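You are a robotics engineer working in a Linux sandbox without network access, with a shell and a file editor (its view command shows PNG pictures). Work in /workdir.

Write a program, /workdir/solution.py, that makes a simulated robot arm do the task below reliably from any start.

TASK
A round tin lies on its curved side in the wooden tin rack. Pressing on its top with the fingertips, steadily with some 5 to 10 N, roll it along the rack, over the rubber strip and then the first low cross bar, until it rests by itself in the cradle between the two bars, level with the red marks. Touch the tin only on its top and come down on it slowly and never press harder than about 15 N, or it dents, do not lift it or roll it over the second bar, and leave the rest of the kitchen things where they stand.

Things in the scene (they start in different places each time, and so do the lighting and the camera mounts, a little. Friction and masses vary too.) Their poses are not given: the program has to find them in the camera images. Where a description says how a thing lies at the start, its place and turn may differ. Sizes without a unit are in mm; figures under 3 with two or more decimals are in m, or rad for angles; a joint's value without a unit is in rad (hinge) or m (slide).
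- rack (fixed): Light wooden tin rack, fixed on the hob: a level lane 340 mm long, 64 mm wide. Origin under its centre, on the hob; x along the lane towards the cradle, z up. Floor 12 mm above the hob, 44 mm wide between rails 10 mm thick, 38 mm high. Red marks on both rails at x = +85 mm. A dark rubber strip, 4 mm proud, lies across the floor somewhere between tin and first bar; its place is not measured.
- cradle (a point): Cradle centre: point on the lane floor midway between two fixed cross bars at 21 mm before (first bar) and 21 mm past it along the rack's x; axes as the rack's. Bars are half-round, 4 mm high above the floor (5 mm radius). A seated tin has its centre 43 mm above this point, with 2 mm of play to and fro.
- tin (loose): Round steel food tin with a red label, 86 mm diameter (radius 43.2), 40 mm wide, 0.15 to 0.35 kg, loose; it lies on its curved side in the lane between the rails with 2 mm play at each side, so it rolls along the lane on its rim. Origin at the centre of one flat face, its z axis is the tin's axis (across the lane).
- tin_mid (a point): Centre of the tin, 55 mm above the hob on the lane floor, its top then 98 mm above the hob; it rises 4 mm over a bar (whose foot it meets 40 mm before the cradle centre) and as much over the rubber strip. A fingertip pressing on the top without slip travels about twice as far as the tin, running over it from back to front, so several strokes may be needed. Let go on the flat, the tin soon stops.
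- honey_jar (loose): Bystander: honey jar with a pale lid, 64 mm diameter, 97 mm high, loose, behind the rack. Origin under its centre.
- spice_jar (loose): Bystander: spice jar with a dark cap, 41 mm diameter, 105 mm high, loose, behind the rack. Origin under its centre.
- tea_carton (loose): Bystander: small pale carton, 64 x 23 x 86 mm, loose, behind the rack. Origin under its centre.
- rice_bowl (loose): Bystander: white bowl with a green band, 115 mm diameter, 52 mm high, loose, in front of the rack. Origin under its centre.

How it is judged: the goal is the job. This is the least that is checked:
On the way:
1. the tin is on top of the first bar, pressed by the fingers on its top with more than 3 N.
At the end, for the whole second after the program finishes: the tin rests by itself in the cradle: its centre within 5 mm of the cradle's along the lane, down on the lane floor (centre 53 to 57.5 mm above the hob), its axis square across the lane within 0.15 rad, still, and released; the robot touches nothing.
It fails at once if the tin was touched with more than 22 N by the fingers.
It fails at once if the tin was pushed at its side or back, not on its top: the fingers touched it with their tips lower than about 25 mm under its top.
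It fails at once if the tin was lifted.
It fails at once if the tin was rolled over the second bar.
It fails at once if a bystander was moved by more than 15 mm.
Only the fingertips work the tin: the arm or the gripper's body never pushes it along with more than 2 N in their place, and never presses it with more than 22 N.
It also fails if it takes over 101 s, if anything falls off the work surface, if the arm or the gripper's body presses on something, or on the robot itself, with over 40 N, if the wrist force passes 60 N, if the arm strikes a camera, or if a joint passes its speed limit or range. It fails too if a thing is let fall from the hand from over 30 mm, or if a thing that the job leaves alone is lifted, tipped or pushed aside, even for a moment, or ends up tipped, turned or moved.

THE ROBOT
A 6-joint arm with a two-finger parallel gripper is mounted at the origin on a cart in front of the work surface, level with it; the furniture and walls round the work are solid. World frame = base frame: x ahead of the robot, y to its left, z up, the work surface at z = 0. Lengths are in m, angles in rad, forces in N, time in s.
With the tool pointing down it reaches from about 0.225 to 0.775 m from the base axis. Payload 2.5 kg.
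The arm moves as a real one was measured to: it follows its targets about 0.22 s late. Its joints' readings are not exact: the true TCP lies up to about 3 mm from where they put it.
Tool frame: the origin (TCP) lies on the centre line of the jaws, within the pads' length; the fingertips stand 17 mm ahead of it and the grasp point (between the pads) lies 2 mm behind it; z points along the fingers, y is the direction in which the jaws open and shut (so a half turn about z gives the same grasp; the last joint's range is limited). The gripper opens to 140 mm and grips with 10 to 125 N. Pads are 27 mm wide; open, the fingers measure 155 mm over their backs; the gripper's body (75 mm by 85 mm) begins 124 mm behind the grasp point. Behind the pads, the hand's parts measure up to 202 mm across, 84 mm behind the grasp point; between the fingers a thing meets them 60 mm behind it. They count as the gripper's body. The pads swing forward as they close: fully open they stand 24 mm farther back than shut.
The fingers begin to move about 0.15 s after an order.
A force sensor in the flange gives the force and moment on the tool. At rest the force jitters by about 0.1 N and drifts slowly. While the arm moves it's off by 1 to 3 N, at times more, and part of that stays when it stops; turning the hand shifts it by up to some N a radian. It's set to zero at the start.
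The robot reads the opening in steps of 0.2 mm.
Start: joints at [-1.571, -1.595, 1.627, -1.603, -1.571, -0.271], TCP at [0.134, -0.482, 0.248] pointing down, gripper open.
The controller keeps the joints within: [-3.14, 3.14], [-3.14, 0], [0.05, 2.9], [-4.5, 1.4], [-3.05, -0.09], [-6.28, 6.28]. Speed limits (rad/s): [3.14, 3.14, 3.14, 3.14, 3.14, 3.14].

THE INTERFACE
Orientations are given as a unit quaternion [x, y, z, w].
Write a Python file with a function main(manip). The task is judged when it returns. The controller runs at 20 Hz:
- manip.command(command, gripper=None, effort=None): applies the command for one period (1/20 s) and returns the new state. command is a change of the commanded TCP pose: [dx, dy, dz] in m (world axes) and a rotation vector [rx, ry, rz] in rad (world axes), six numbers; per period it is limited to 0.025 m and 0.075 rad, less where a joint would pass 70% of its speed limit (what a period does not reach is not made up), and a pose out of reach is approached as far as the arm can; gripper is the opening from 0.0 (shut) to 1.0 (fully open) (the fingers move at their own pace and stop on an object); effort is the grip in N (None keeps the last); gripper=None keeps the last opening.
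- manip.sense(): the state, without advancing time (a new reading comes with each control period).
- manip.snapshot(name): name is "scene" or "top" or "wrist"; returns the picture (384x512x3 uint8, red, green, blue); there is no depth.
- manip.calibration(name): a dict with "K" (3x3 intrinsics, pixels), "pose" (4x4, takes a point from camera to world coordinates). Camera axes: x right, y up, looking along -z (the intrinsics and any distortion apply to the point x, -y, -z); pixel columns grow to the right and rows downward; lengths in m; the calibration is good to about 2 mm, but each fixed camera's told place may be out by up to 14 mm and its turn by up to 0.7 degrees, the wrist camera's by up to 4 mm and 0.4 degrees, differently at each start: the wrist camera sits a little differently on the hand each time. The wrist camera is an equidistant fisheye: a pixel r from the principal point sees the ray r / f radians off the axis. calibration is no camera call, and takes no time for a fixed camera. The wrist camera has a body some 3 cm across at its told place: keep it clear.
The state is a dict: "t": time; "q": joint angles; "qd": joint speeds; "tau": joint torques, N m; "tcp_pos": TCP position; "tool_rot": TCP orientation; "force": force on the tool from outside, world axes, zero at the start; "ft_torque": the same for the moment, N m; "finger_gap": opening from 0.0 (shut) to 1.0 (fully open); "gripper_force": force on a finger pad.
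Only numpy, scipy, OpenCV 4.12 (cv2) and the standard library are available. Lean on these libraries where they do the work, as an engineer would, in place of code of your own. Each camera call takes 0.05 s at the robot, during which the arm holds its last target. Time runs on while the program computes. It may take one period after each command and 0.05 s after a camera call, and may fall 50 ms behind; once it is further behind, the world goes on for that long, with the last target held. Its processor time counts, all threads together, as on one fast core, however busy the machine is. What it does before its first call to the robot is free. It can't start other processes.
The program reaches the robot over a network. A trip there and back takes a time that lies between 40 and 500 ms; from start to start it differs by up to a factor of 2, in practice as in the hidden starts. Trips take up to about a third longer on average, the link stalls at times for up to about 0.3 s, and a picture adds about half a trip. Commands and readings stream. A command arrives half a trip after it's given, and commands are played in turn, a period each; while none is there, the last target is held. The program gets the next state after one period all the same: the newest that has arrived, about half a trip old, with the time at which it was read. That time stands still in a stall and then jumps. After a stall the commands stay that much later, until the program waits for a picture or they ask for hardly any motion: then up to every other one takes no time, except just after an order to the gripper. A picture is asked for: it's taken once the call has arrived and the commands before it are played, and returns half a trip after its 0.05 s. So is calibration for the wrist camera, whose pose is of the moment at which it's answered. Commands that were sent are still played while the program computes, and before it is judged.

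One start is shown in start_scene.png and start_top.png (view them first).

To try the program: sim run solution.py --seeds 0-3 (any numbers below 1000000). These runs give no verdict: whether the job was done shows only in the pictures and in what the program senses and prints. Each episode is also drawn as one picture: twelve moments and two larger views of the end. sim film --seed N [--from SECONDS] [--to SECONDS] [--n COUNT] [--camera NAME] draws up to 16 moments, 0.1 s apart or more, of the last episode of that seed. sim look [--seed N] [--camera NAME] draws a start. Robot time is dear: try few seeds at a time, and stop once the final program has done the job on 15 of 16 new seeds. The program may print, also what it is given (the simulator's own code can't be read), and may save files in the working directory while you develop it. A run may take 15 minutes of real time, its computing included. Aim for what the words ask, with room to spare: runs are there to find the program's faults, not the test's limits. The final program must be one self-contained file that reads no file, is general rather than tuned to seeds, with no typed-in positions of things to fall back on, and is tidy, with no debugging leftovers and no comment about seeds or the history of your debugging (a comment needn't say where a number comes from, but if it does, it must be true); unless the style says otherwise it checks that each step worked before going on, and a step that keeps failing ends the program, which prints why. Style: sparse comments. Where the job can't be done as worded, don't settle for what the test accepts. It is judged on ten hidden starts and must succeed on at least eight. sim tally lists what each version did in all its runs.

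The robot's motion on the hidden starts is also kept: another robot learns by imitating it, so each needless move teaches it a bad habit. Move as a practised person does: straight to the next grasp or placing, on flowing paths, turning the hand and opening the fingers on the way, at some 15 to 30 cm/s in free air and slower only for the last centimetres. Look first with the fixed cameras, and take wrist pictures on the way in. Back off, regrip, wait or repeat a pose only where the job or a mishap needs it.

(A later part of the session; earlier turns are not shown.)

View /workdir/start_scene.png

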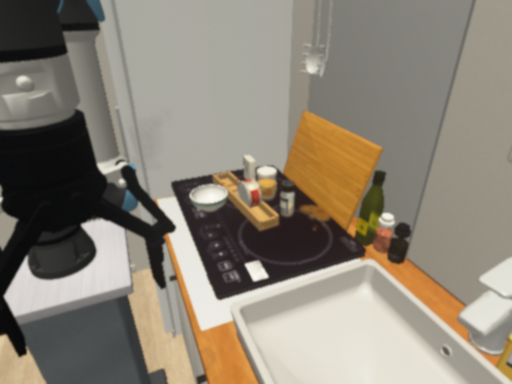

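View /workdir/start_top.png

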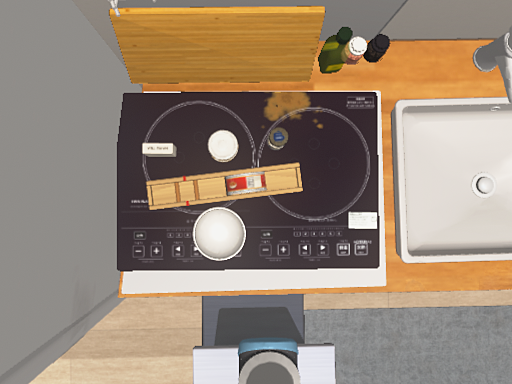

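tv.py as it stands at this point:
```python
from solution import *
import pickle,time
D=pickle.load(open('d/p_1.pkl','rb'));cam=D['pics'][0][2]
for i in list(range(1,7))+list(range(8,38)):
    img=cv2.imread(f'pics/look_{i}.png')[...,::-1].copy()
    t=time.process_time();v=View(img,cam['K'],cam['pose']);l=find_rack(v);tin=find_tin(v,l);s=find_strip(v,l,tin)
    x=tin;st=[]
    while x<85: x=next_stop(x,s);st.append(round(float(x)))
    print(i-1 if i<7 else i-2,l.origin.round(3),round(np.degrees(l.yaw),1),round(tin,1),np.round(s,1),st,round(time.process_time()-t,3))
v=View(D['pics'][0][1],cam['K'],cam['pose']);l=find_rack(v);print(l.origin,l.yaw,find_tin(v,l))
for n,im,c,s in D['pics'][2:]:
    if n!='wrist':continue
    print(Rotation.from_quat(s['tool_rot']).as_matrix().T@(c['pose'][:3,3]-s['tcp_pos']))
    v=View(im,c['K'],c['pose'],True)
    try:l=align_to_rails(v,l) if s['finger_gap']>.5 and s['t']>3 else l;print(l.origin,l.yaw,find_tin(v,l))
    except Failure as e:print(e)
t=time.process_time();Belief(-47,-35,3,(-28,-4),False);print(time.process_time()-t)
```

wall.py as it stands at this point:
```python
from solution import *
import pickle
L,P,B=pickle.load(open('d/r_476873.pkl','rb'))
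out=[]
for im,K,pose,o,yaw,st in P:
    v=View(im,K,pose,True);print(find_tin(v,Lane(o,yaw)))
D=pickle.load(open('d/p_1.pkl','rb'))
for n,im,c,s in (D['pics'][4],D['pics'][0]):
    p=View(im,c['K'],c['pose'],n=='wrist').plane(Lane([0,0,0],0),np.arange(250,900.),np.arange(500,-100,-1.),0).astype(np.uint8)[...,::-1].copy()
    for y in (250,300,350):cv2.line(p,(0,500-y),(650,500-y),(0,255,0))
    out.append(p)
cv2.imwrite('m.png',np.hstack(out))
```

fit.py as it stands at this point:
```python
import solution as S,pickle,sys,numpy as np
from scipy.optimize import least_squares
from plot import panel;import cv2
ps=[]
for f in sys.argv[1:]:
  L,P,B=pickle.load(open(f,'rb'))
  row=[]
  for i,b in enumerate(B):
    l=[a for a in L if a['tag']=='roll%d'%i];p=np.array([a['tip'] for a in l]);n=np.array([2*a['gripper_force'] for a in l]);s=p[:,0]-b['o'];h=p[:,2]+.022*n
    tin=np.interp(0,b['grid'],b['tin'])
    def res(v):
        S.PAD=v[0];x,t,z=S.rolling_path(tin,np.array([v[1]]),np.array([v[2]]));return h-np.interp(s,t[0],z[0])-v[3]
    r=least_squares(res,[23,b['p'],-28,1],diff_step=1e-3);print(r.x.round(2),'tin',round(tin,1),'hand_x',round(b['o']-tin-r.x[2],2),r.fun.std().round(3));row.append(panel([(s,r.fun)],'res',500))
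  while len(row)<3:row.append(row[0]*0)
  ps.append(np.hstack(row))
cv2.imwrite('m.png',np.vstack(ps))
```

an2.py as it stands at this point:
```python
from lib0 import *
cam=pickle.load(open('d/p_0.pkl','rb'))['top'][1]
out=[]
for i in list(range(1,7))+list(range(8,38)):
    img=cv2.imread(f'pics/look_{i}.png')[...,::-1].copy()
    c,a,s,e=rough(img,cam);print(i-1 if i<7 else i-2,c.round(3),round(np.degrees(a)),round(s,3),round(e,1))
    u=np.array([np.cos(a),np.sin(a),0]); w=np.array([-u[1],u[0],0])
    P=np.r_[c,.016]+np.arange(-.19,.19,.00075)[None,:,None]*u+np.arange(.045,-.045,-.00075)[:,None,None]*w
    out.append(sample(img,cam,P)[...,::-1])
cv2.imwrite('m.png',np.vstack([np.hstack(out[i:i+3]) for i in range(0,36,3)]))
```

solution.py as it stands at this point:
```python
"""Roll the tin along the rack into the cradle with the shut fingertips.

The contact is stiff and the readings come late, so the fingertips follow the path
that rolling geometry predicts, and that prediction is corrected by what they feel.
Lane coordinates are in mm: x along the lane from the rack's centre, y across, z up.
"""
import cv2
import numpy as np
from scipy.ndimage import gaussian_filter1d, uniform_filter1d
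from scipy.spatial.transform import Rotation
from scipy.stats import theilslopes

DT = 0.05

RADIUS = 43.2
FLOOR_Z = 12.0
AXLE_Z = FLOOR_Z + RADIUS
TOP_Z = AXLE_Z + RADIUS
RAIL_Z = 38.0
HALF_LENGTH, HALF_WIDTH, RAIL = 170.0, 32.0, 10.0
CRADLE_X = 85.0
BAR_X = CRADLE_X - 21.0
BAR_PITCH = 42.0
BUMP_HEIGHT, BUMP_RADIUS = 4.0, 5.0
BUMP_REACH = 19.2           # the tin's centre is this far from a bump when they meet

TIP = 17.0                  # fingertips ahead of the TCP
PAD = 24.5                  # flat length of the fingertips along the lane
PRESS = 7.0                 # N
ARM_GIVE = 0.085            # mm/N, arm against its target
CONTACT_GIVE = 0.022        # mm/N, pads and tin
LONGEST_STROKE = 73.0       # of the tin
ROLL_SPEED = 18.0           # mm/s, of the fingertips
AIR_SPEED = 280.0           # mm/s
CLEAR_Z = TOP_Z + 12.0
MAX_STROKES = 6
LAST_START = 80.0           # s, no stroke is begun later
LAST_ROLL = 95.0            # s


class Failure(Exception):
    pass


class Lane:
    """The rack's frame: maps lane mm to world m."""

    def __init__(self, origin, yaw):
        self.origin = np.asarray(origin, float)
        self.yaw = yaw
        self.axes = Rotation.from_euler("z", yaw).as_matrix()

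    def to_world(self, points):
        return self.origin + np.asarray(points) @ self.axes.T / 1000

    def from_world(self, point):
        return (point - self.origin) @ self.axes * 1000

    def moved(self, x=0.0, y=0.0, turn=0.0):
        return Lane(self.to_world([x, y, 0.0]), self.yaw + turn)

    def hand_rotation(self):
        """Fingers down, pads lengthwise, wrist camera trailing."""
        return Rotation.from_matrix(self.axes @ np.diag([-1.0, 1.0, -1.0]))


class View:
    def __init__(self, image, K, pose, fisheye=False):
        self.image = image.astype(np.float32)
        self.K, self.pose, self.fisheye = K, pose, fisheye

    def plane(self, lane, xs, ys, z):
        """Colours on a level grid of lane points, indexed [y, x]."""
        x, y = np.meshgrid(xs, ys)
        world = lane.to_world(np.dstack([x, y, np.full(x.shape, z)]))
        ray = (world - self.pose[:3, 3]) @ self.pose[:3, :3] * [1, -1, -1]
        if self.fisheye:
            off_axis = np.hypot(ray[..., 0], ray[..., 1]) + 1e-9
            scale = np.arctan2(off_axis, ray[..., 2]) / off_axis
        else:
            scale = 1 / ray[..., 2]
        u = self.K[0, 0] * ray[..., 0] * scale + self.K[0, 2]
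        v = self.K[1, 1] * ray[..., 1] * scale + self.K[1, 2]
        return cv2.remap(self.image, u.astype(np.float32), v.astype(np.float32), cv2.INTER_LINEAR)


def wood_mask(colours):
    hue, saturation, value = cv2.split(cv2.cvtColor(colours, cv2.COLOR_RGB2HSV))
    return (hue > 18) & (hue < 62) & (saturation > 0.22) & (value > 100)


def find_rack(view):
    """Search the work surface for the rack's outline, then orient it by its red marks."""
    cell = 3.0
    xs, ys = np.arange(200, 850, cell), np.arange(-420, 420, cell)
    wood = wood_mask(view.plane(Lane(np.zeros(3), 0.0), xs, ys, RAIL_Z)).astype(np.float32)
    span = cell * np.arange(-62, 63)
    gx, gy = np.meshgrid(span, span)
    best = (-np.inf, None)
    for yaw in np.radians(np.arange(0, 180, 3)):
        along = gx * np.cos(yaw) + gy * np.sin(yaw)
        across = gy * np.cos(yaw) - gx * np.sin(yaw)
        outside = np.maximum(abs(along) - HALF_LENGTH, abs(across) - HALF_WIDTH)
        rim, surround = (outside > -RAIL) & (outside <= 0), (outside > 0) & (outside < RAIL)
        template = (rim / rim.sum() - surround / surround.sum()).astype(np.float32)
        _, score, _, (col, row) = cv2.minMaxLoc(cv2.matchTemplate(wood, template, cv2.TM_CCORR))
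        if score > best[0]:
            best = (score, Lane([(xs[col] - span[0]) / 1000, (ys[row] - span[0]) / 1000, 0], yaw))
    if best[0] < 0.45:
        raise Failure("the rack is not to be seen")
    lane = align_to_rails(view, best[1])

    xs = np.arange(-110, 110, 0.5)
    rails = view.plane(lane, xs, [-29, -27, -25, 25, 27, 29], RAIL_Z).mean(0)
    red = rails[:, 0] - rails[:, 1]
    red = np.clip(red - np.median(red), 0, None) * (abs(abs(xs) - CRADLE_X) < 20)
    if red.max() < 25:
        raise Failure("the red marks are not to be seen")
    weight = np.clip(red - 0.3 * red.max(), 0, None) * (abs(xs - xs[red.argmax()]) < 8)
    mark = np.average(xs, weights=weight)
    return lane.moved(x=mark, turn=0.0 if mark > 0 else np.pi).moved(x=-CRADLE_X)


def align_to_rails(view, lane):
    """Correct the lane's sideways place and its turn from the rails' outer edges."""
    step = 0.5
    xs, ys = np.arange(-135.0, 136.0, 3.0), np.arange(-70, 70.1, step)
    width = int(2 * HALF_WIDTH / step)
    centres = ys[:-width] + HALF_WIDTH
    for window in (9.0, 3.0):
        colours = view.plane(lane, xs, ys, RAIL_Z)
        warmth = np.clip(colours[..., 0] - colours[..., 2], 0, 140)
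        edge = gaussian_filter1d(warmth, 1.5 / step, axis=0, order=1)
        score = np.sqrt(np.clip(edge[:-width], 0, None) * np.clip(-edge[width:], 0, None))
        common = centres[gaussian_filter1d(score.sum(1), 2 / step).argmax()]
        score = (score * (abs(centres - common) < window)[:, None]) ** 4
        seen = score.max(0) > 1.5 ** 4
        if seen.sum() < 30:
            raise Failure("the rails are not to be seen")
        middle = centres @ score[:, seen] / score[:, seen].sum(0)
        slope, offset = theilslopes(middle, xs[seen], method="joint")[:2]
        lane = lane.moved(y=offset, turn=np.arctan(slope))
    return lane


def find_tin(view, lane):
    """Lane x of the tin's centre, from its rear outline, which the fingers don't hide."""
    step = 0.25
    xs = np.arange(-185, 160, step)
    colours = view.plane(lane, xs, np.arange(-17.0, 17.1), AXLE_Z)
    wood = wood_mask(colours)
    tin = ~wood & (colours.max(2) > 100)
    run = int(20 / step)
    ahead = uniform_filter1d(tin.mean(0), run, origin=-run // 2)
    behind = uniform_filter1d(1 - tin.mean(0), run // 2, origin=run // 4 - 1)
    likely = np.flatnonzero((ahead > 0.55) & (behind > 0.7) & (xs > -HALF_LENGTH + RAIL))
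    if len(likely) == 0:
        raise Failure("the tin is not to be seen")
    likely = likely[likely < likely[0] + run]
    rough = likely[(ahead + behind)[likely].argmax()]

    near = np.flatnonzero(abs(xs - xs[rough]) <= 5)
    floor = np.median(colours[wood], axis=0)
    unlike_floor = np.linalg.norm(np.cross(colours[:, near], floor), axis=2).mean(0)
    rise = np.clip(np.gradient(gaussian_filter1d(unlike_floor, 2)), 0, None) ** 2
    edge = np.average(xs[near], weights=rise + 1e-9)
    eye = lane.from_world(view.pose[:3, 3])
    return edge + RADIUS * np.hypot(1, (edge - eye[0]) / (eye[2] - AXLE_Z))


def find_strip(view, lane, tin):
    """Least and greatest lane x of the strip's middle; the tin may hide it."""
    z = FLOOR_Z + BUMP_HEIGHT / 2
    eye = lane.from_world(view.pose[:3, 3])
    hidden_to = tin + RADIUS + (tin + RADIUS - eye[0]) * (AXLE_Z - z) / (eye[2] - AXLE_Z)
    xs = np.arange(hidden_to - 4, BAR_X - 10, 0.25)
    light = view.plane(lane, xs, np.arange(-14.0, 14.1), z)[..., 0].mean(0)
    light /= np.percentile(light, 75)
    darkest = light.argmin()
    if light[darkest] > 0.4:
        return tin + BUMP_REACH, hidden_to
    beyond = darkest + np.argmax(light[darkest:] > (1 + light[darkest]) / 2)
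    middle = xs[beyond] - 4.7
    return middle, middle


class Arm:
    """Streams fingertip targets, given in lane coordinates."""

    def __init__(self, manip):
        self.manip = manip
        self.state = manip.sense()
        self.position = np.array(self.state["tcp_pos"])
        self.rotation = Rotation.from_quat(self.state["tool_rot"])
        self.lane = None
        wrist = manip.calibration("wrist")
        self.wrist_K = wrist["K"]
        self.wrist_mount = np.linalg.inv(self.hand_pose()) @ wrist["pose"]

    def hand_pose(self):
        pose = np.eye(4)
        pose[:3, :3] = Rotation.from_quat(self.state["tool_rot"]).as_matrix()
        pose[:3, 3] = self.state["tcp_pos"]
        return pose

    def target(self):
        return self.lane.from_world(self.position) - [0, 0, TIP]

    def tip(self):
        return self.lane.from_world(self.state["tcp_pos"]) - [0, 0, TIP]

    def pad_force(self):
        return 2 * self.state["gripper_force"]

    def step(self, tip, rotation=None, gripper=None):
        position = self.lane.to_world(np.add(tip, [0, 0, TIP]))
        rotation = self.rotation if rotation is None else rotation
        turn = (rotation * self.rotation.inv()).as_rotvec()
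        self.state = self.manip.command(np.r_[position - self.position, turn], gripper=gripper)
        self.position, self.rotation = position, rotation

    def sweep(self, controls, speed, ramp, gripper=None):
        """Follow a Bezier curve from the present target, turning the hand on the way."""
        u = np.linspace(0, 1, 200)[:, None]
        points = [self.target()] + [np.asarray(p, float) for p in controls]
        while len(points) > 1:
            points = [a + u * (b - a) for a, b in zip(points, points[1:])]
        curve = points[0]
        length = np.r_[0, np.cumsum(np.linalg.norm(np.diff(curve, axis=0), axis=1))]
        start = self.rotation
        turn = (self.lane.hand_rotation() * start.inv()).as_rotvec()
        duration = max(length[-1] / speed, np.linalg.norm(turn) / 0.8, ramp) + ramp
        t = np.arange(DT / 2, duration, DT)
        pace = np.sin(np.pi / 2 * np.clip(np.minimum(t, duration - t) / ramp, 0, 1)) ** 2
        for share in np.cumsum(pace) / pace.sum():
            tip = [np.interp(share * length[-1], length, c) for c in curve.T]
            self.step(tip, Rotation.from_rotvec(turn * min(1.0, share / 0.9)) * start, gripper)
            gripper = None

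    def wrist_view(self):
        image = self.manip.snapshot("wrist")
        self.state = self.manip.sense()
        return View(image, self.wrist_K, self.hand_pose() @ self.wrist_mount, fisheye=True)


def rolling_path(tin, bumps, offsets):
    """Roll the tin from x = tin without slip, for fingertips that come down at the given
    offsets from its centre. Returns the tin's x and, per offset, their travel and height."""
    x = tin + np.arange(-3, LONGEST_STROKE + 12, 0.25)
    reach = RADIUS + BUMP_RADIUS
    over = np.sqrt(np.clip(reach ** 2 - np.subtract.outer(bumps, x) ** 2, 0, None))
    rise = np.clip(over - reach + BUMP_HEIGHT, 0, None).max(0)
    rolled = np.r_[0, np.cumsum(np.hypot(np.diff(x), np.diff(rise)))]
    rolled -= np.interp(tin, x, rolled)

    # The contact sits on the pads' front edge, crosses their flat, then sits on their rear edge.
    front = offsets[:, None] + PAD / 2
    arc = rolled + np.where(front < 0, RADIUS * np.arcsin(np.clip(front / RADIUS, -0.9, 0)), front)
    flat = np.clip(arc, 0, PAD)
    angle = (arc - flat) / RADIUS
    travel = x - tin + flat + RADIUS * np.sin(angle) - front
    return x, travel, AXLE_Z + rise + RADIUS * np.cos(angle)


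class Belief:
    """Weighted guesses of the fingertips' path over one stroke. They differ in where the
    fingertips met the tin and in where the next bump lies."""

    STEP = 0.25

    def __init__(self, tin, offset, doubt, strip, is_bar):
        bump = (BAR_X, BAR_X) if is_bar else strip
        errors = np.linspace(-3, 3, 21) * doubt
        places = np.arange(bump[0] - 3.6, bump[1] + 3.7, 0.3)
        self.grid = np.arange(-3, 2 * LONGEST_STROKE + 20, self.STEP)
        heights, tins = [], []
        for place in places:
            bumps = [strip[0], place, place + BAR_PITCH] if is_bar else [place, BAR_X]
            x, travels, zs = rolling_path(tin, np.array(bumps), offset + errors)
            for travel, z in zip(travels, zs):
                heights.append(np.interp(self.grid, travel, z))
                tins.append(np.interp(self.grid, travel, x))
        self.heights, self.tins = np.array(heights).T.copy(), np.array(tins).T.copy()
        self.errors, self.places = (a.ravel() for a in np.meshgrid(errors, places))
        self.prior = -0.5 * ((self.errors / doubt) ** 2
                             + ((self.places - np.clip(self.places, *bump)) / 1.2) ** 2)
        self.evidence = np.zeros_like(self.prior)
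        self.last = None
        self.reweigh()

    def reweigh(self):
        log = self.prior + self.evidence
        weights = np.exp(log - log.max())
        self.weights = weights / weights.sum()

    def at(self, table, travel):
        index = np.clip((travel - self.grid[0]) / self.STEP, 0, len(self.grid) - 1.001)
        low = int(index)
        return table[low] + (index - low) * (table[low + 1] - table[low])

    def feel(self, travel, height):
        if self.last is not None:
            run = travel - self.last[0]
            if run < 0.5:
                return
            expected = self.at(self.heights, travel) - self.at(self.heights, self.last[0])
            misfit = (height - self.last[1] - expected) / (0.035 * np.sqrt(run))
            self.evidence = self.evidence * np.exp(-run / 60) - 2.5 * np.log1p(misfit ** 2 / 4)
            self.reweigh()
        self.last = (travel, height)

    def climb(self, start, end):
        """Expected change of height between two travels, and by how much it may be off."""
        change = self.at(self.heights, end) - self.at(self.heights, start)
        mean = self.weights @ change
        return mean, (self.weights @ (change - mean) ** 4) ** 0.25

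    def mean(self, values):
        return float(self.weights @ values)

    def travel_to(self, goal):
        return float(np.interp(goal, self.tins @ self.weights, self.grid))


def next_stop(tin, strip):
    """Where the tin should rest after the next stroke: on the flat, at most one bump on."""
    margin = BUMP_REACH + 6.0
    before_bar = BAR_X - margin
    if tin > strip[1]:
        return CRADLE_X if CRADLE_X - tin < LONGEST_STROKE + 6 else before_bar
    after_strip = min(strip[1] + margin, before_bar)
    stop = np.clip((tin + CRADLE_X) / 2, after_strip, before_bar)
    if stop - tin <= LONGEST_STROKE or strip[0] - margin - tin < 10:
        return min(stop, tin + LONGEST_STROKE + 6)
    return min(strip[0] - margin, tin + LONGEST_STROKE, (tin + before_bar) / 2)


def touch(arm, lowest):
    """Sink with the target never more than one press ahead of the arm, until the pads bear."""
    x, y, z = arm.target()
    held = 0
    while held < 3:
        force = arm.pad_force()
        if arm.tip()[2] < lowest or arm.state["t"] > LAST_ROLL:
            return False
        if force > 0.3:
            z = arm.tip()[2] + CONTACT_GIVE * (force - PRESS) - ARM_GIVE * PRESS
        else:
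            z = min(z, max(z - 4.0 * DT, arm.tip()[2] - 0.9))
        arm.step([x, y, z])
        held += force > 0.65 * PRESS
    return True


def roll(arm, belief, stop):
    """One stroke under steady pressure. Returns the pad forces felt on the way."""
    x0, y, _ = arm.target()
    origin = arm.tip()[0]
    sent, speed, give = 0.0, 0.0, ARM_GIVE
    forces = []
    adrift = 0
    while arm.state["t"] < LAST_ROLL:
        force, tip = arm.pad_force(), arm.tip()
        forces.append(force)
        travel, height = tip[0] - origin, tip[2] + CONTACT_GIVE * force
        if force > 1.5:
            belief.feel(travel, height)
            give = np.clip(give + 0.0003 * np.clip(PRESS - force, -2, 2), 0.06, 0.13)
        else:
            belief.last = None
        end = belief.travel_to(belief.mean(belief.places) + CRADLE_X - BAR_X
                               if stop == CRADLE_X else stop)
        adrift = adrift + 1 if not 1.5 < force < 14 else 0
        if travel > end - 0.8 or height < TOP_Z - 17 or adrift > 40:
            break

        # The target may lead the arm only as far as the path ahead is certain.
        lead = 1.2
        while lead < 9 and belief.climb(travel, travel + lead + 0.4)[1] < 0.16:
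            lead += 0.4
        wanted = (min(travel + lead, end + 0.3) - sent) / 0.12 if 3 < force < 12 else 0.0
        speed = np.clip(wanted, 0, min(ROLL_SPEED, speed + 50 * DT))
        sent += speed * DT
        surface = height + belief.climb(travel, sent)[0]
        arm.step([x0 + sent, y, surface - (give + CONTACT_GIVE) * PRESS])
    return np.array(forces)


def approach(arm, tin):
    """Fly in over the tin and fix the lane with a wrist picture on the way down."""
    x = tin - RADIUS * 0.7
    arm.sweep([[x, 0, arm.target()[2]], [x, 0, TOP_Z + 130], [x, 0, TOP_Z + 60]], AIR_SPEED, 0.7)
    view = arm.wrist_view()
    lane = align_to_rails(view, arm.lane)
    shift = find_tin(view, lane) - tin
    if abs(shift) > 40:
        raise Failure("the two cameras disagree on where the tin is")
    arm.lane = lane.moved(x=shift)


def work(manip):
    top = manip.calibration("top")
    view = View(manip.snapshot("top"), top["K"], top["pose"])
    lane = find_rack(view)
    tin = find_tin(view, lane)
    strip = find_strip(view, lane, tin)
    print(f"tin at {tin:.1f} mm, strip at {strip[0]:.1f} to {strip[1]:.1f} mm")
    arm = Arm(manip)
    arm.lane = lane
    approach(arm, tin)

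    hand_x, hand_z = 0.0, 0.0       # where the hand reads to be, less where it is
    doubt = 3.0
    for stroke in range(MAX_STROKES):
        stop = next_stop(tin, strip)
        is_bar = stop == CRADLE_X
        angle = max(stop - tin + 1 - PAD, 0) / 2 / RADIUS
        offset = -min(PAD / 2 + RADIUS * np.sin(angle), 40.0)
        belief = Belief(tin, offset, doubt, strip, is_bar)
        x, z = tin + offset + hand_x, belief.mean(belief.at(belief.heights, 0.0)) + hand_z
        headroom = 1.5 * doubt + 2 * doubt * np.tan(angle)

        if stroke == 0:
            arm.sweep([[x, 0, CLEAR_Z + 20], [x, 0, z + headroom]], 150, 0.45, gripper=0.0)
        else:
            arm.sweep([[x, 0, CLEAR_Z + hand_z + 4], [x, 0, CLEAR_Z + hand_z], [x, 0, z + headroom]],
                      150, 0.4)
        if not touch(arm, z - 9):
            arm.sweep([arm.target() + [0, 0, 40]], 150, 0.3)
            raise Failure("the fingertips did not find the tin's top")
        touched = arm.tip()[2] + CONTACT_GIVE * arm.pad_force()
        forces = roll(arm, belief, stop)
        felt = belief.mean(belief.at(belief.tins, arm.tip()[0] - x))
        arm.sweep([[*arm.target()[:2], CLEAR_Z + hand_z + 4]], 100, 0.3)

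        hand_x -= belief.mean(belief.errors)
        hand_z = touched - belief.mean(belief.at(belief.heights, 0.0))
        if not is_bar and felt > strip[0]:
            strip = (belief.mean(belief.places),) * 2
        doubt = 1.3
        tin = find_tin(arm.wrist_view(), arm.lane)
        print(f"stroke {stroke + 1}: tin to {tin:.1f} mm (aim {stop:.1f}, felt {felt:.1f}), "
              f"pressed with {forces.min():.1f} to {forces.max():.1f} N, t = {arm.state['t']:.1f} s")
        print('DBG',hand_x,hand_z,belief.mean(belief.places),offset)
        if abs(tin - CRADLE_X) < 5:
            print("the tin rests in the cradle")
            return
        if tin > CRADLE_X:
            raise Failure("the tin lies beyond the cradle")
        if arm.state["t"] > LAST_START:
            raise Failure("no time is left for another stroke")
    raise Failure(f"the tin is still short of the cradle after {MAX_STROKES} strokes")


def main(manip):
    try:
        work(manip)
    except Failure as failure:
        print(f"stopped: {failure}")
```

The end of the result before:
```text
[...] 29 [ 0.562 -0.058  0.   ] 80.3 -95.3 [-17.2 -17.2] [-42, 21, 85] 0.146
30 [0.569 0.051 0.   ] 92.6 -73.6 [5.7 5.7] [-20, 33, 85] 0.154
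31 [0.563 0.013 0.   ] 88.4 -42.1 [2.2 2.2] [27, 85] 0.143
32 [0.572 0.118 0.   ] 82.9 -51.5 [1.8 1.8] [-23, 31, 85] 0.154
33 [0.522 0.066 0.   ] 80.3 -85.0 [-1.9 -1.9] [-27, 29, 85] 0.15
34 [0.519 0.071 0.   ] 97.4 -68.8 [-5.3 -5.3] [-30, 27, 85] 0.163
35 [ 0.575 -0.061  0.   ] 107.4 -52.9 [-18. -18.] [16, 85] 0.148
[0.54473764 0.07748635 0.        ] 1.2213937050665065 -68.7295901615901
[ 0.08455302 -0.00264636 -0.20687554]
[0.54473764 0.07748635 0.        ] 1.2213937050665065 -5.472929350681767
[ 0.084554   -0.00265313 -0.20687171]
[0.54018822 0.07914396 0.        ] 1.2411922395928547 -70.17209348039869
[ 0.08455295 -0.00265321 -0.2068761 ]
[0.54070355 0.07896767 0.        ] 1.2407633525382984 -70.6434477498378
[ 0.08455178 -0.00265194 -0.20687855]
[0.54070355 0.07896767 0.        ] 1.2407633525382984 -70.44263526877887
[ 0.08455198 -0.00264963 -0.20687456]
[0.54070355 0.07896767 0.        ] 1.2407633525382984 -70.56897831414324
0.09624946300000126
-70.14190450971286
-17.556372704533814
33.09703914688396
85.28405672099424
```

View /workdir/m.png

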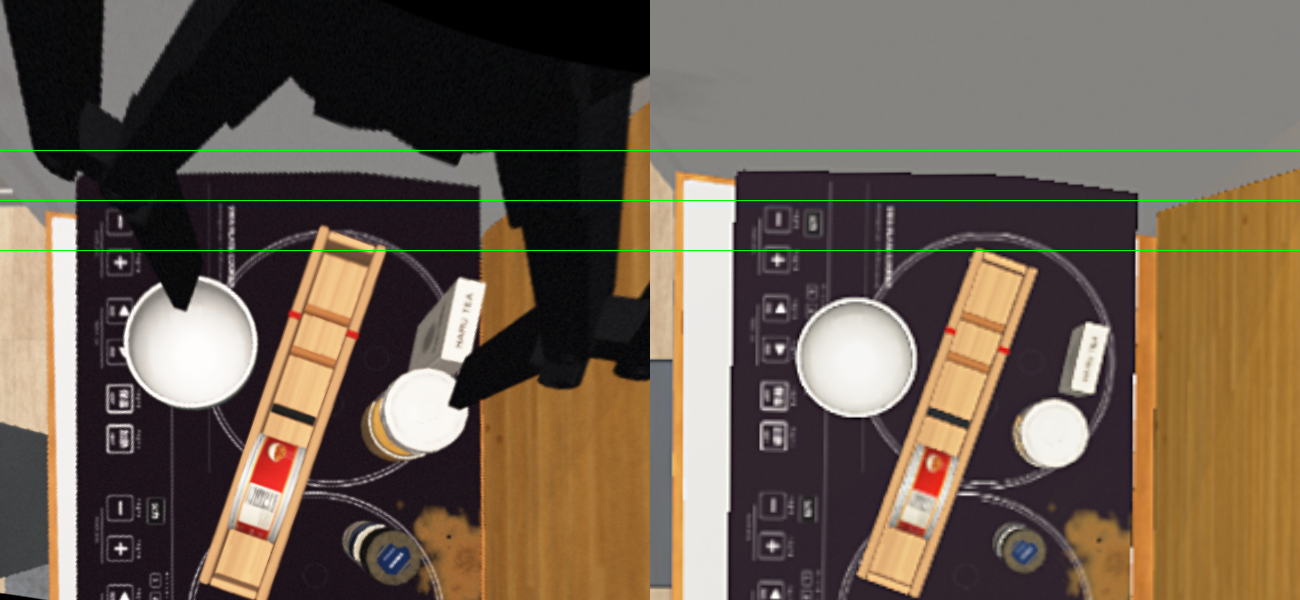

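```bash
cd /workdir; cat > e.py <<'E'
from solution import *
import pickle
L,P,B=pickle.load(open('d/r_476873.pkl','rb'))
D=pickle.load(open('d/p_1.pkl','rb'));n,im,c,s=D['pics'][0];v=View(im,c['K'],c['pose'])
V=[(v,find_rack(v),-70.2)]+[(View(im,K,pose,True),Lane(o,yaw),t) for (im,K,pose,o,yaw,st),t in zip(P[1:],(-20.6,32.2,84.5))]
out=[]
for v,l,t in V:
    eye=l.from_world(v.pose[:3,3]);e=t-RADIUS*np.hypot(1,(t-RADIUS-eye[0])/(eye[2]-AXLE_Z))
    p=v.plane(l,e+np.arange(-20,20,.1),np.arange(-30,30,.1),AXLE_Z).astype(np.uint8)[...,::-1].copy();p[:60,200]=(0,255,0);out.append(p)
cv2.imwrite('m.png',np.hstack(out))
E
python3 e.py
```

View /workdir/m.png

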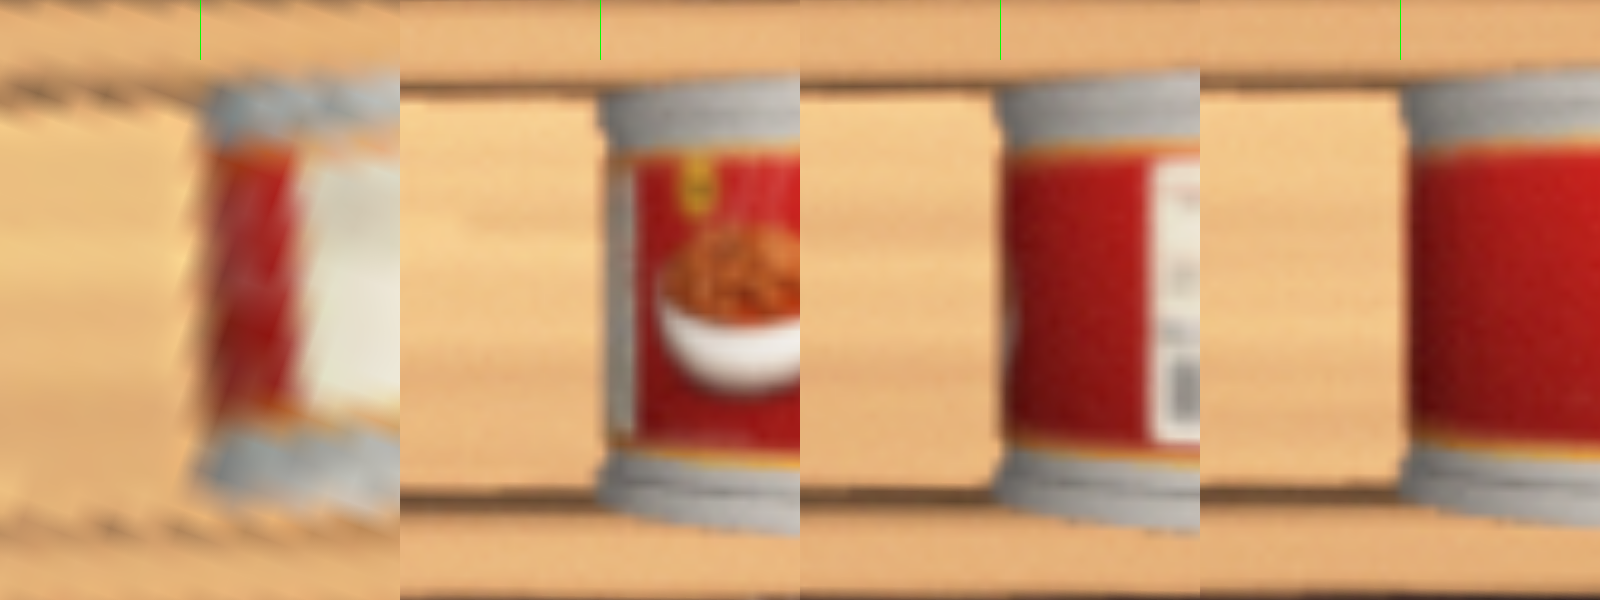

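```bash
cd /workdir; python3 - <<'E'
s=open('solution.py').read()
def rep(a,b):
    global s
    assert s.count(a)==1,a
    s=s.replace(a,b)
rep("colours.max(2) > 100","colours.max(2) > 75")
rep("""    unlike_floor = np.linalg.norm(np.cross(colours[:, near], floor), axis=2).mean(0)
    rise = np.clip(np.gradient(gaussian_filter1d(unlike_floor, 2)), 0, None) ** 2
""","""    tint = np.linalg.norm(np.cross(colours[:, near], floor / np.linalg.norm(floor)), axis=2)
    rise = np.clip(np.gradient(gaussian_filter1d(np.minimum(tint, 40).mean(0), 2)), 0, None) ** 2
""")
open('solution.py','w').write(s)
E
python3 tv.py | cut -c1-90 | head -4; python3 wall.py
cat solution.py wrap.py > dev.py; sim run dev.py --seeds 12,18,29 | tee out; python3 plot.py $(grep -o 'd/r_.*pkl' out|head -1)
```

View /workdir/m.png

```text
0 [0.545 0.077 0.   ] 70.0 -69.6 [5. 5.] [-20, 32, 85] 0.204
1 [ 0.569 -0.002  0.   ] 108.9 -70.4 [-11.8 -11.8] [-37, 24, 85] 0.2
2 [0.54  0.022 0.   ] 75.0 -80.3 [-0.9 -0.9] [-26, 29, 85] 0.206
3 [0.564 0.063 0.   ] 93.9 -57.0 [-18.1 -18.1] [14, 85] 0.214
-70.35112649217629
-18.91369481546439
32.452662869913084
84.79809478492925
seed 12: ran (45.6 s, 0.27 s of it while the program computed)
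  peaks (forces smoothed over 0.04 s; joint_speed as a share of its limit): {'wrist_N': 8.73, 'joint_speed': 0.29}
  printed:
    tin at -49.2 mm, strip at -30.0 to -3.2 mm
    stroke 1: tin to 21.6 mm (aim 22.0, felt 21.7), pressed with 5.4 to 8.4 N, t = 28.5 s
    DBG 1.0062115226471242 2.0132833525618565 -8.55846064298169 -34.91305710430003
    stroke 2: tin to 85.4 mm (aim 85.0, felt 85.5), pressed with 5.2 to 7.6 N, t = 44.2 s
    DBG 1.6180280626440853 1.87623708592929 64.86780446518286 -31.506138108451673
    the tin rests in the cradle
    d/r_448441.pkl
seed 18: ran (41.15 s, 0.06 s of it while the program computed)
  peaks (forces smoothed over 0.04 s; joint_speed as a share of its limit): {'wrist_N': 8.9, 'joint_speed': 0.33}
  printed:
    tin at -71.0 mm, strip at 11.3 to 11.3 mm
    stroke 1: tin to -14.6 mm (aim -16.1, felt -16.5), pressed with 6.4 to 8.5 N, t = 14.8 s
    DBG -2.388739730179525 1.589675592603129 11.328025822059962 -27.599008958382566
    stroke 2: tin to 35.0 mm (aim 36.5, felt 36.1), pressed with 3.6 to 8.4 N, t = 26.9 s
    DBG -3.603968264218437 1.576810434571243 14.915626737103949 -25.83126922804096
    stroke 3: tin to 87.5 mm (aim 85.0, felt 87.1), pressed with 5.7 to 8.7 N, t = 39.8 s
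    DBG -2.319852907215272 1.4982181366060559 66.39762980879792 -25.27606261631201
    the tin rests in the cradle
    d/r_444243.pkl
seed 29: ran (46.3 s, 0.1 s of it while the program computed)
  peaks (forces smoothed over 0.04 s; joint_speed as a share of its limit): {'wrist_N': 8.58, 'joint_speed': 0.27}
  printed:
    tin at -96.3 mm, strip at -17.1 to -17.1 mm
    stroke 1: tin to -41.6 mm (aim -42.3, felt -42.8), pressed with 5.6 to 7.5 N, t = 15.4 s
    DBG -1.6464393531870845 1.6018671276583376 -17.09300815415902 -27.2085065169561
    stroke 2: tin to 20.9 mm (aim 21.7, felt 21.4), pressed with 5.5 to 8.4 N, t = 29.9 s
    DBG -2.045431885833249 1.8443295863533962 -14.608648433481452 -31.44386897833828
    stroke 3: tin to 87.3 mm (aim 85.0, felt 86.6), pressed with 5.5 to 7.7 N, t = 44.9 s
    DBG -0.9565503792223067 1.9082168240026078 65.999142049287 -31.830900103995543
    the tin rests in the cradle
    d/r_474419.pkl
seed 12 drawn, picture: /workdir/pics/film_6_12.png
seed 18 drawn, picture: /workdir/pics/film_6_18.png
seed 29 drawn, picture: /workdir/pics/film_6_29.png
3 run
```

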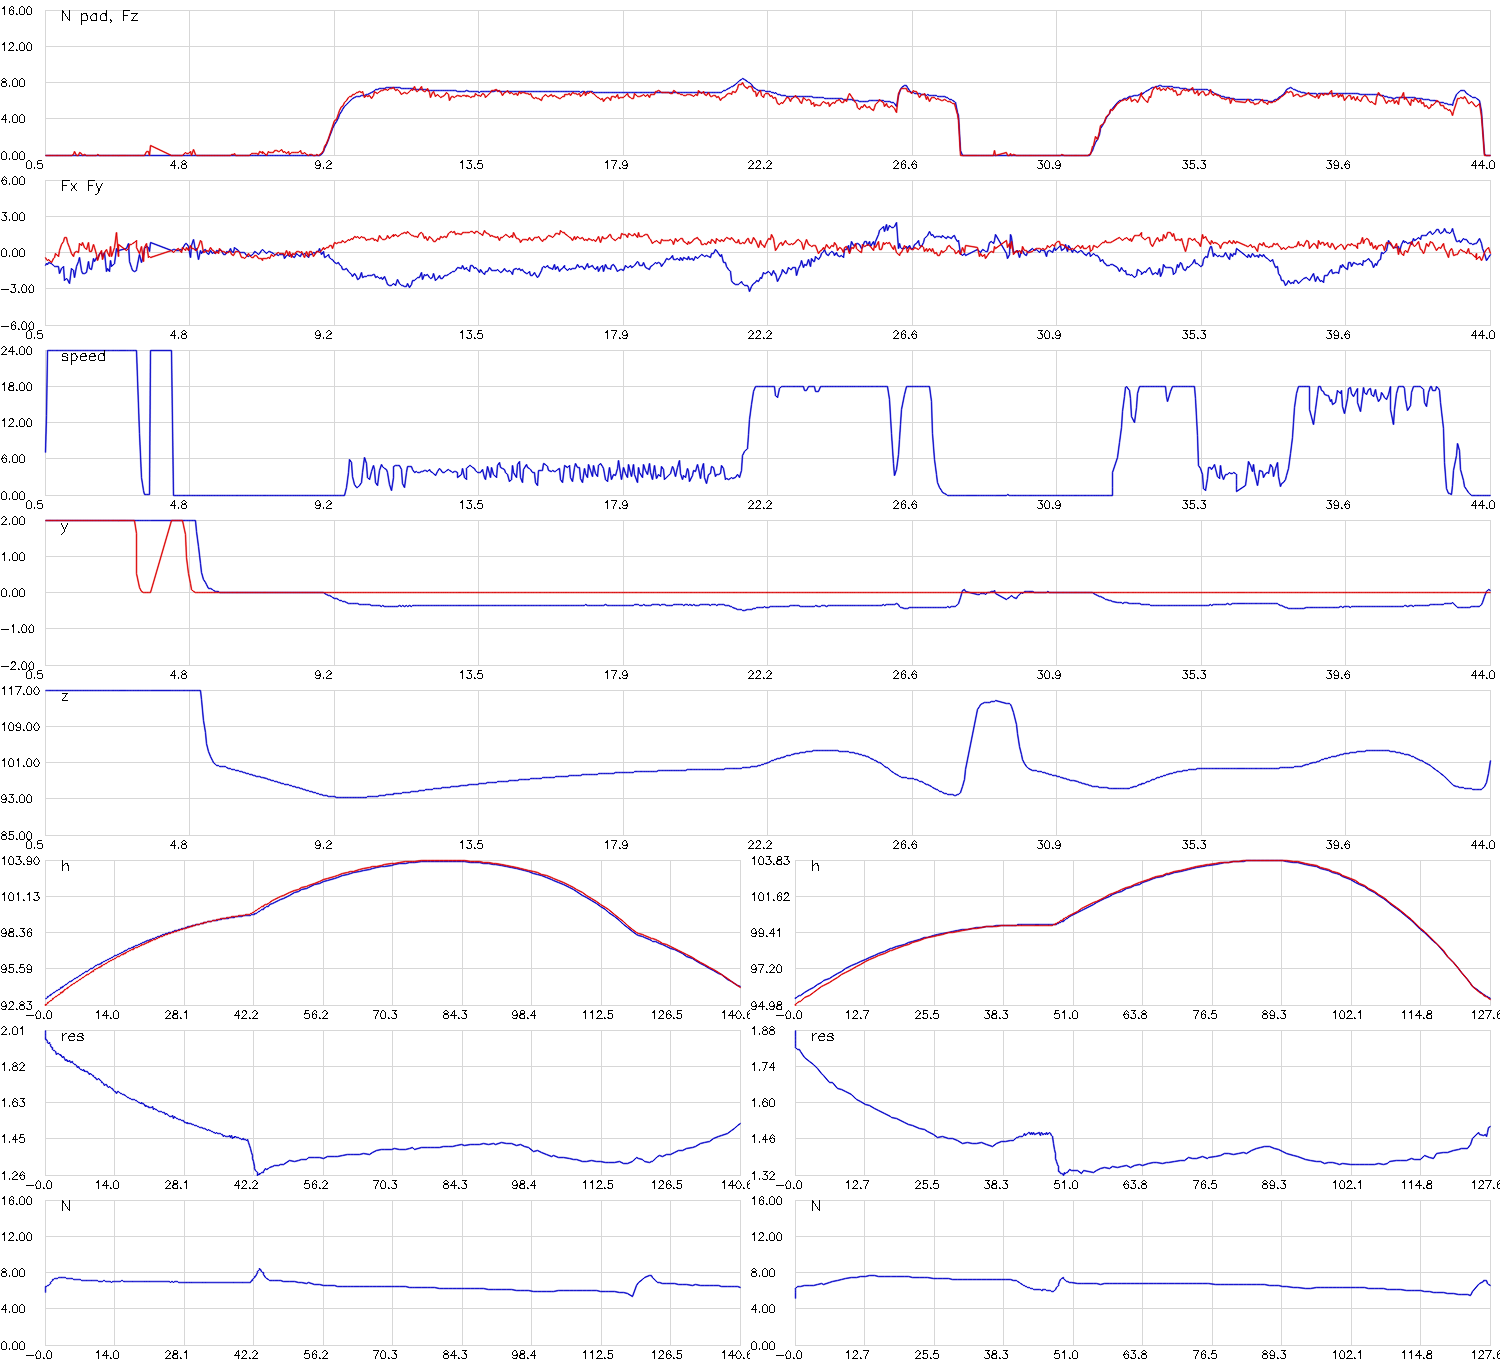

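```bash
cd /workdir; python3 fit.py d/r_444243.pkl d/r_474419.pkl d/r_448441.pkl; cp m.png m2.png; python3 plot.py d/r_444243.pkl; python3 - <<'E'
from solution import *
import pickle
rows=[]
for f in ('d/r_444243.pkl','d/r_474419.pkl'):
    L,P,B=pickle.load(open(f,'rb'));out=[]
    for im,K,pose,o,yaw,st in P:
        out.append(cv2.resize(im[40:300,180:340,::-1],None,fx=2.3,fy=2.3));print(st['t'],st['qd'].round(3),st['tcp_pos'].round(4))
    rows.append(np.hstack(out))
cv2.imwrite('m3.png',np.vstack(rows))
E
```

View /workdir/m.png

View /workdir/m3.png

```text
[ 24.59   2.64 -24.93   1.43] tin -71.0 hand_x -2.72 0.028
[ 25.07  15.09 -24.24   1.35] tin -14.6 hand_x -3.97 0.029
[ 24.95  66.61 -26.54   1.36] tin 35.0 hand_x -2.32 0.035
[ 24.65 -23.69 -25.24   1.43] tin -96.3 hand_x -2.2 0.026
[ 25.56 -14.31 -30.66   1.34] tin -41.6 hand_x -2.68 0.045
[ 25.29  66.06 -32.5    1.38] tin 20.9 hand_x -1.61 0.057
[ 25.59  -8.54 -35.59   1.34] tin -49.2 hand_x 0.51 0.041
[ 25.21  64.93 -31.77   1.41] tin 21.6 hand_x 1.21 0.049
3.7333 [ 0.016  0.025  0.062 -0.089  0.001  0.018] [0.4701 0.0388 0.1793]
14.8333 [ 0.001 -0.017 -0.039  0.055  0.    -0.   ] [0.4999 0.1386 0.1289]
26.9083 [ 0.    -0.018 -0.04   0.058  0.001  0.   ] [0.514  0.1861 0.1301]
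39.8167 [-0.    -0.016 -0.036  0.053  0.001  0.   ] [0.5286 0.2353 0.1304]
3.1 [ 0.013  0.024  0.07  -0.096 -0.001  0.018] [ 0.5402 -0.1954  0.1799]
15.45 [-0.    -0.016 -0.035  0.051  0.     0.   ] [ 0.564  -0.0858  0.1289]
29.95 [ 0.001 -0.018 -0.042  0.06  -0.001 -0.   ] [ 0.5743 -0.019   0.1301]
44.9083 [ 0.    -0.019 -0.042  0.061 -0.    -0.   ] [0.5844 0.0473 0.1302]
```

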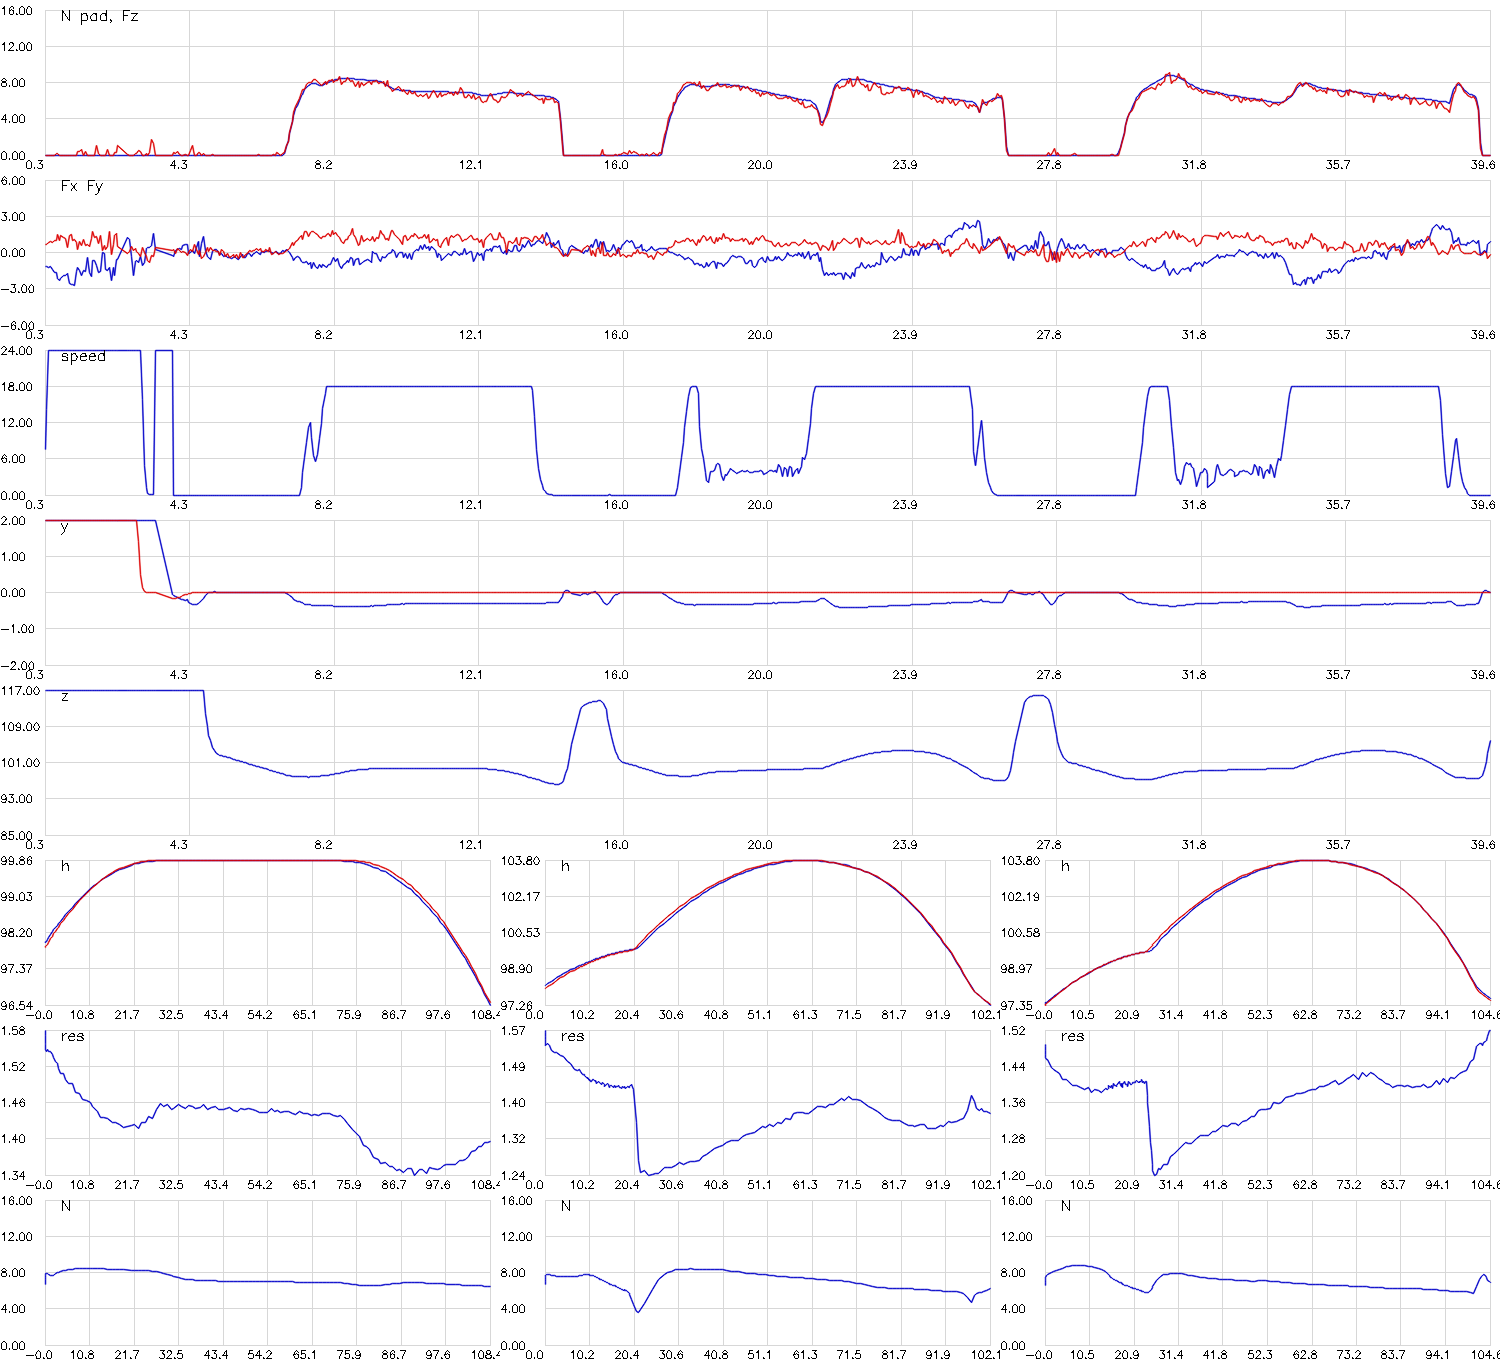

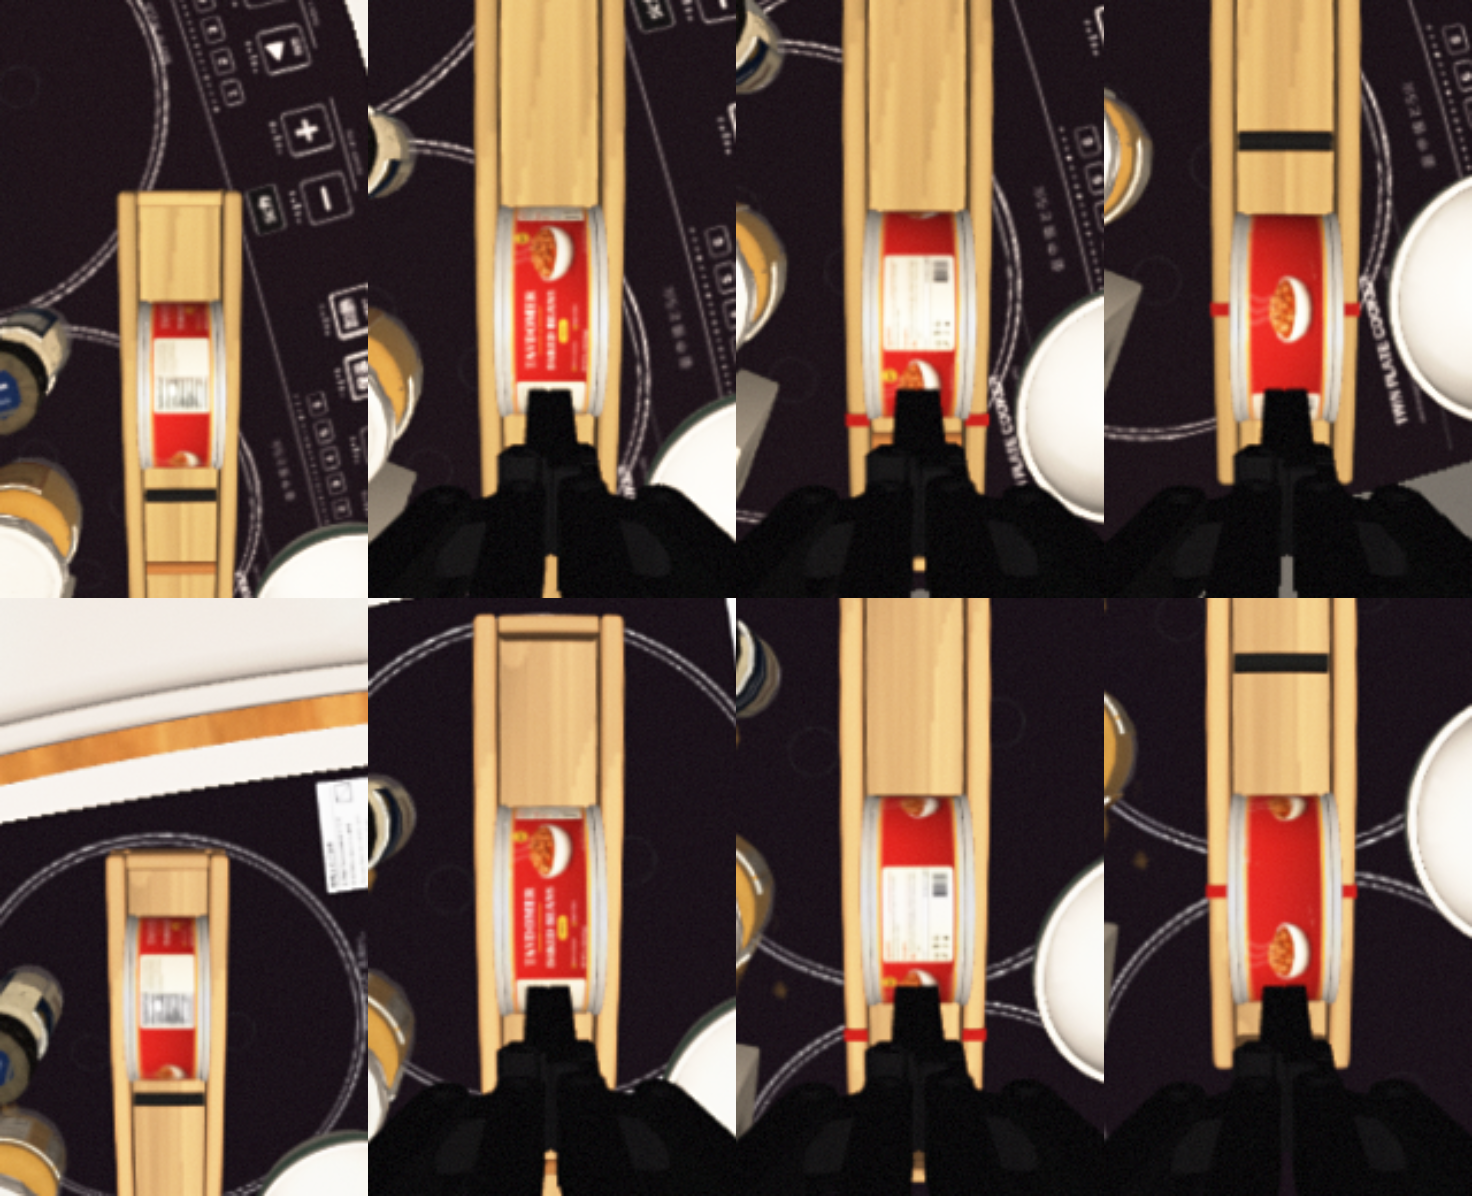

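```bash
cd /workdir; python3 - <<'E'
s=open('solution.py').read()
def rep(a,b):
    global s
    assert s.count(a)==1,a
    s=s.replace(a,b)
rep("""    rise = np.clip(np.gradient(gaussian_filter1d(np.minimum(tint, 40).mean(0), 2)), 0, None) ** 2
    edge = np.average(xs[near], weights=rise + 1e-9)
""","""    edge = np.median(xs[near][np.argmax(gaussian_filter1d(tint, 2) > 22, axis=1)])
""")
open('solution.py','w').write(s)
E
cat > e.py <<'E'
from solution import *
import pickle
D=pickle.load(open('d/p_1.pkl','rb'));cam=D['pics'][0][2]
for f,i in (('d/r_476873.pkl',1),('d/r_448441.pkl',14),('d/r_444243.pkl',20),('d/r_474419.pkl',31)):
    L,P,B=pickle.load(open(f,'rb'))
    v=View(cv2.imread(f'pics/look_{i}.png')[...,::-1],cam['K'],cam['pose']);l=find_rack(v)
    print(f,round(find_tin(v,l),1),[round(float(find_tin(View(im,K,pose,True),Lane(*P[1][3:5]))),1) for im,K,pose,o,yaw,st in P], 'assumed start',[round(float(np.interp(0,b['grid'],b['tin'])),1) for b in B],'place',[round(b['p'],1) for b in B])
E
python3 e.py
```

```text
d/r_476873.pkl -69.5 [-70.1, -19.5, 32.5, 85.0] assumed start [-70.0, -19.5, 32.2] place [5.0, 6.1, 63.5]
d/r_448441.pkl -46.3 [-49.1, 21.7, 85.5] assumed start [-49.2, 21.6] place [-8.6, 64.9]
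d/r_444243.pkl -68.5 [-70.8, -16.2, 35.3, 87.8] assumed start [-71.0, -14.6, 35.0] place [11.3, 14.9, 66.4]
d/r_474419.pkl -96.1 [-96.3, -41.7, 21.0, 87.5] assumed start [-96.3, -41.6, 20.9] place [-17.1, -14.6, 66.0]
```

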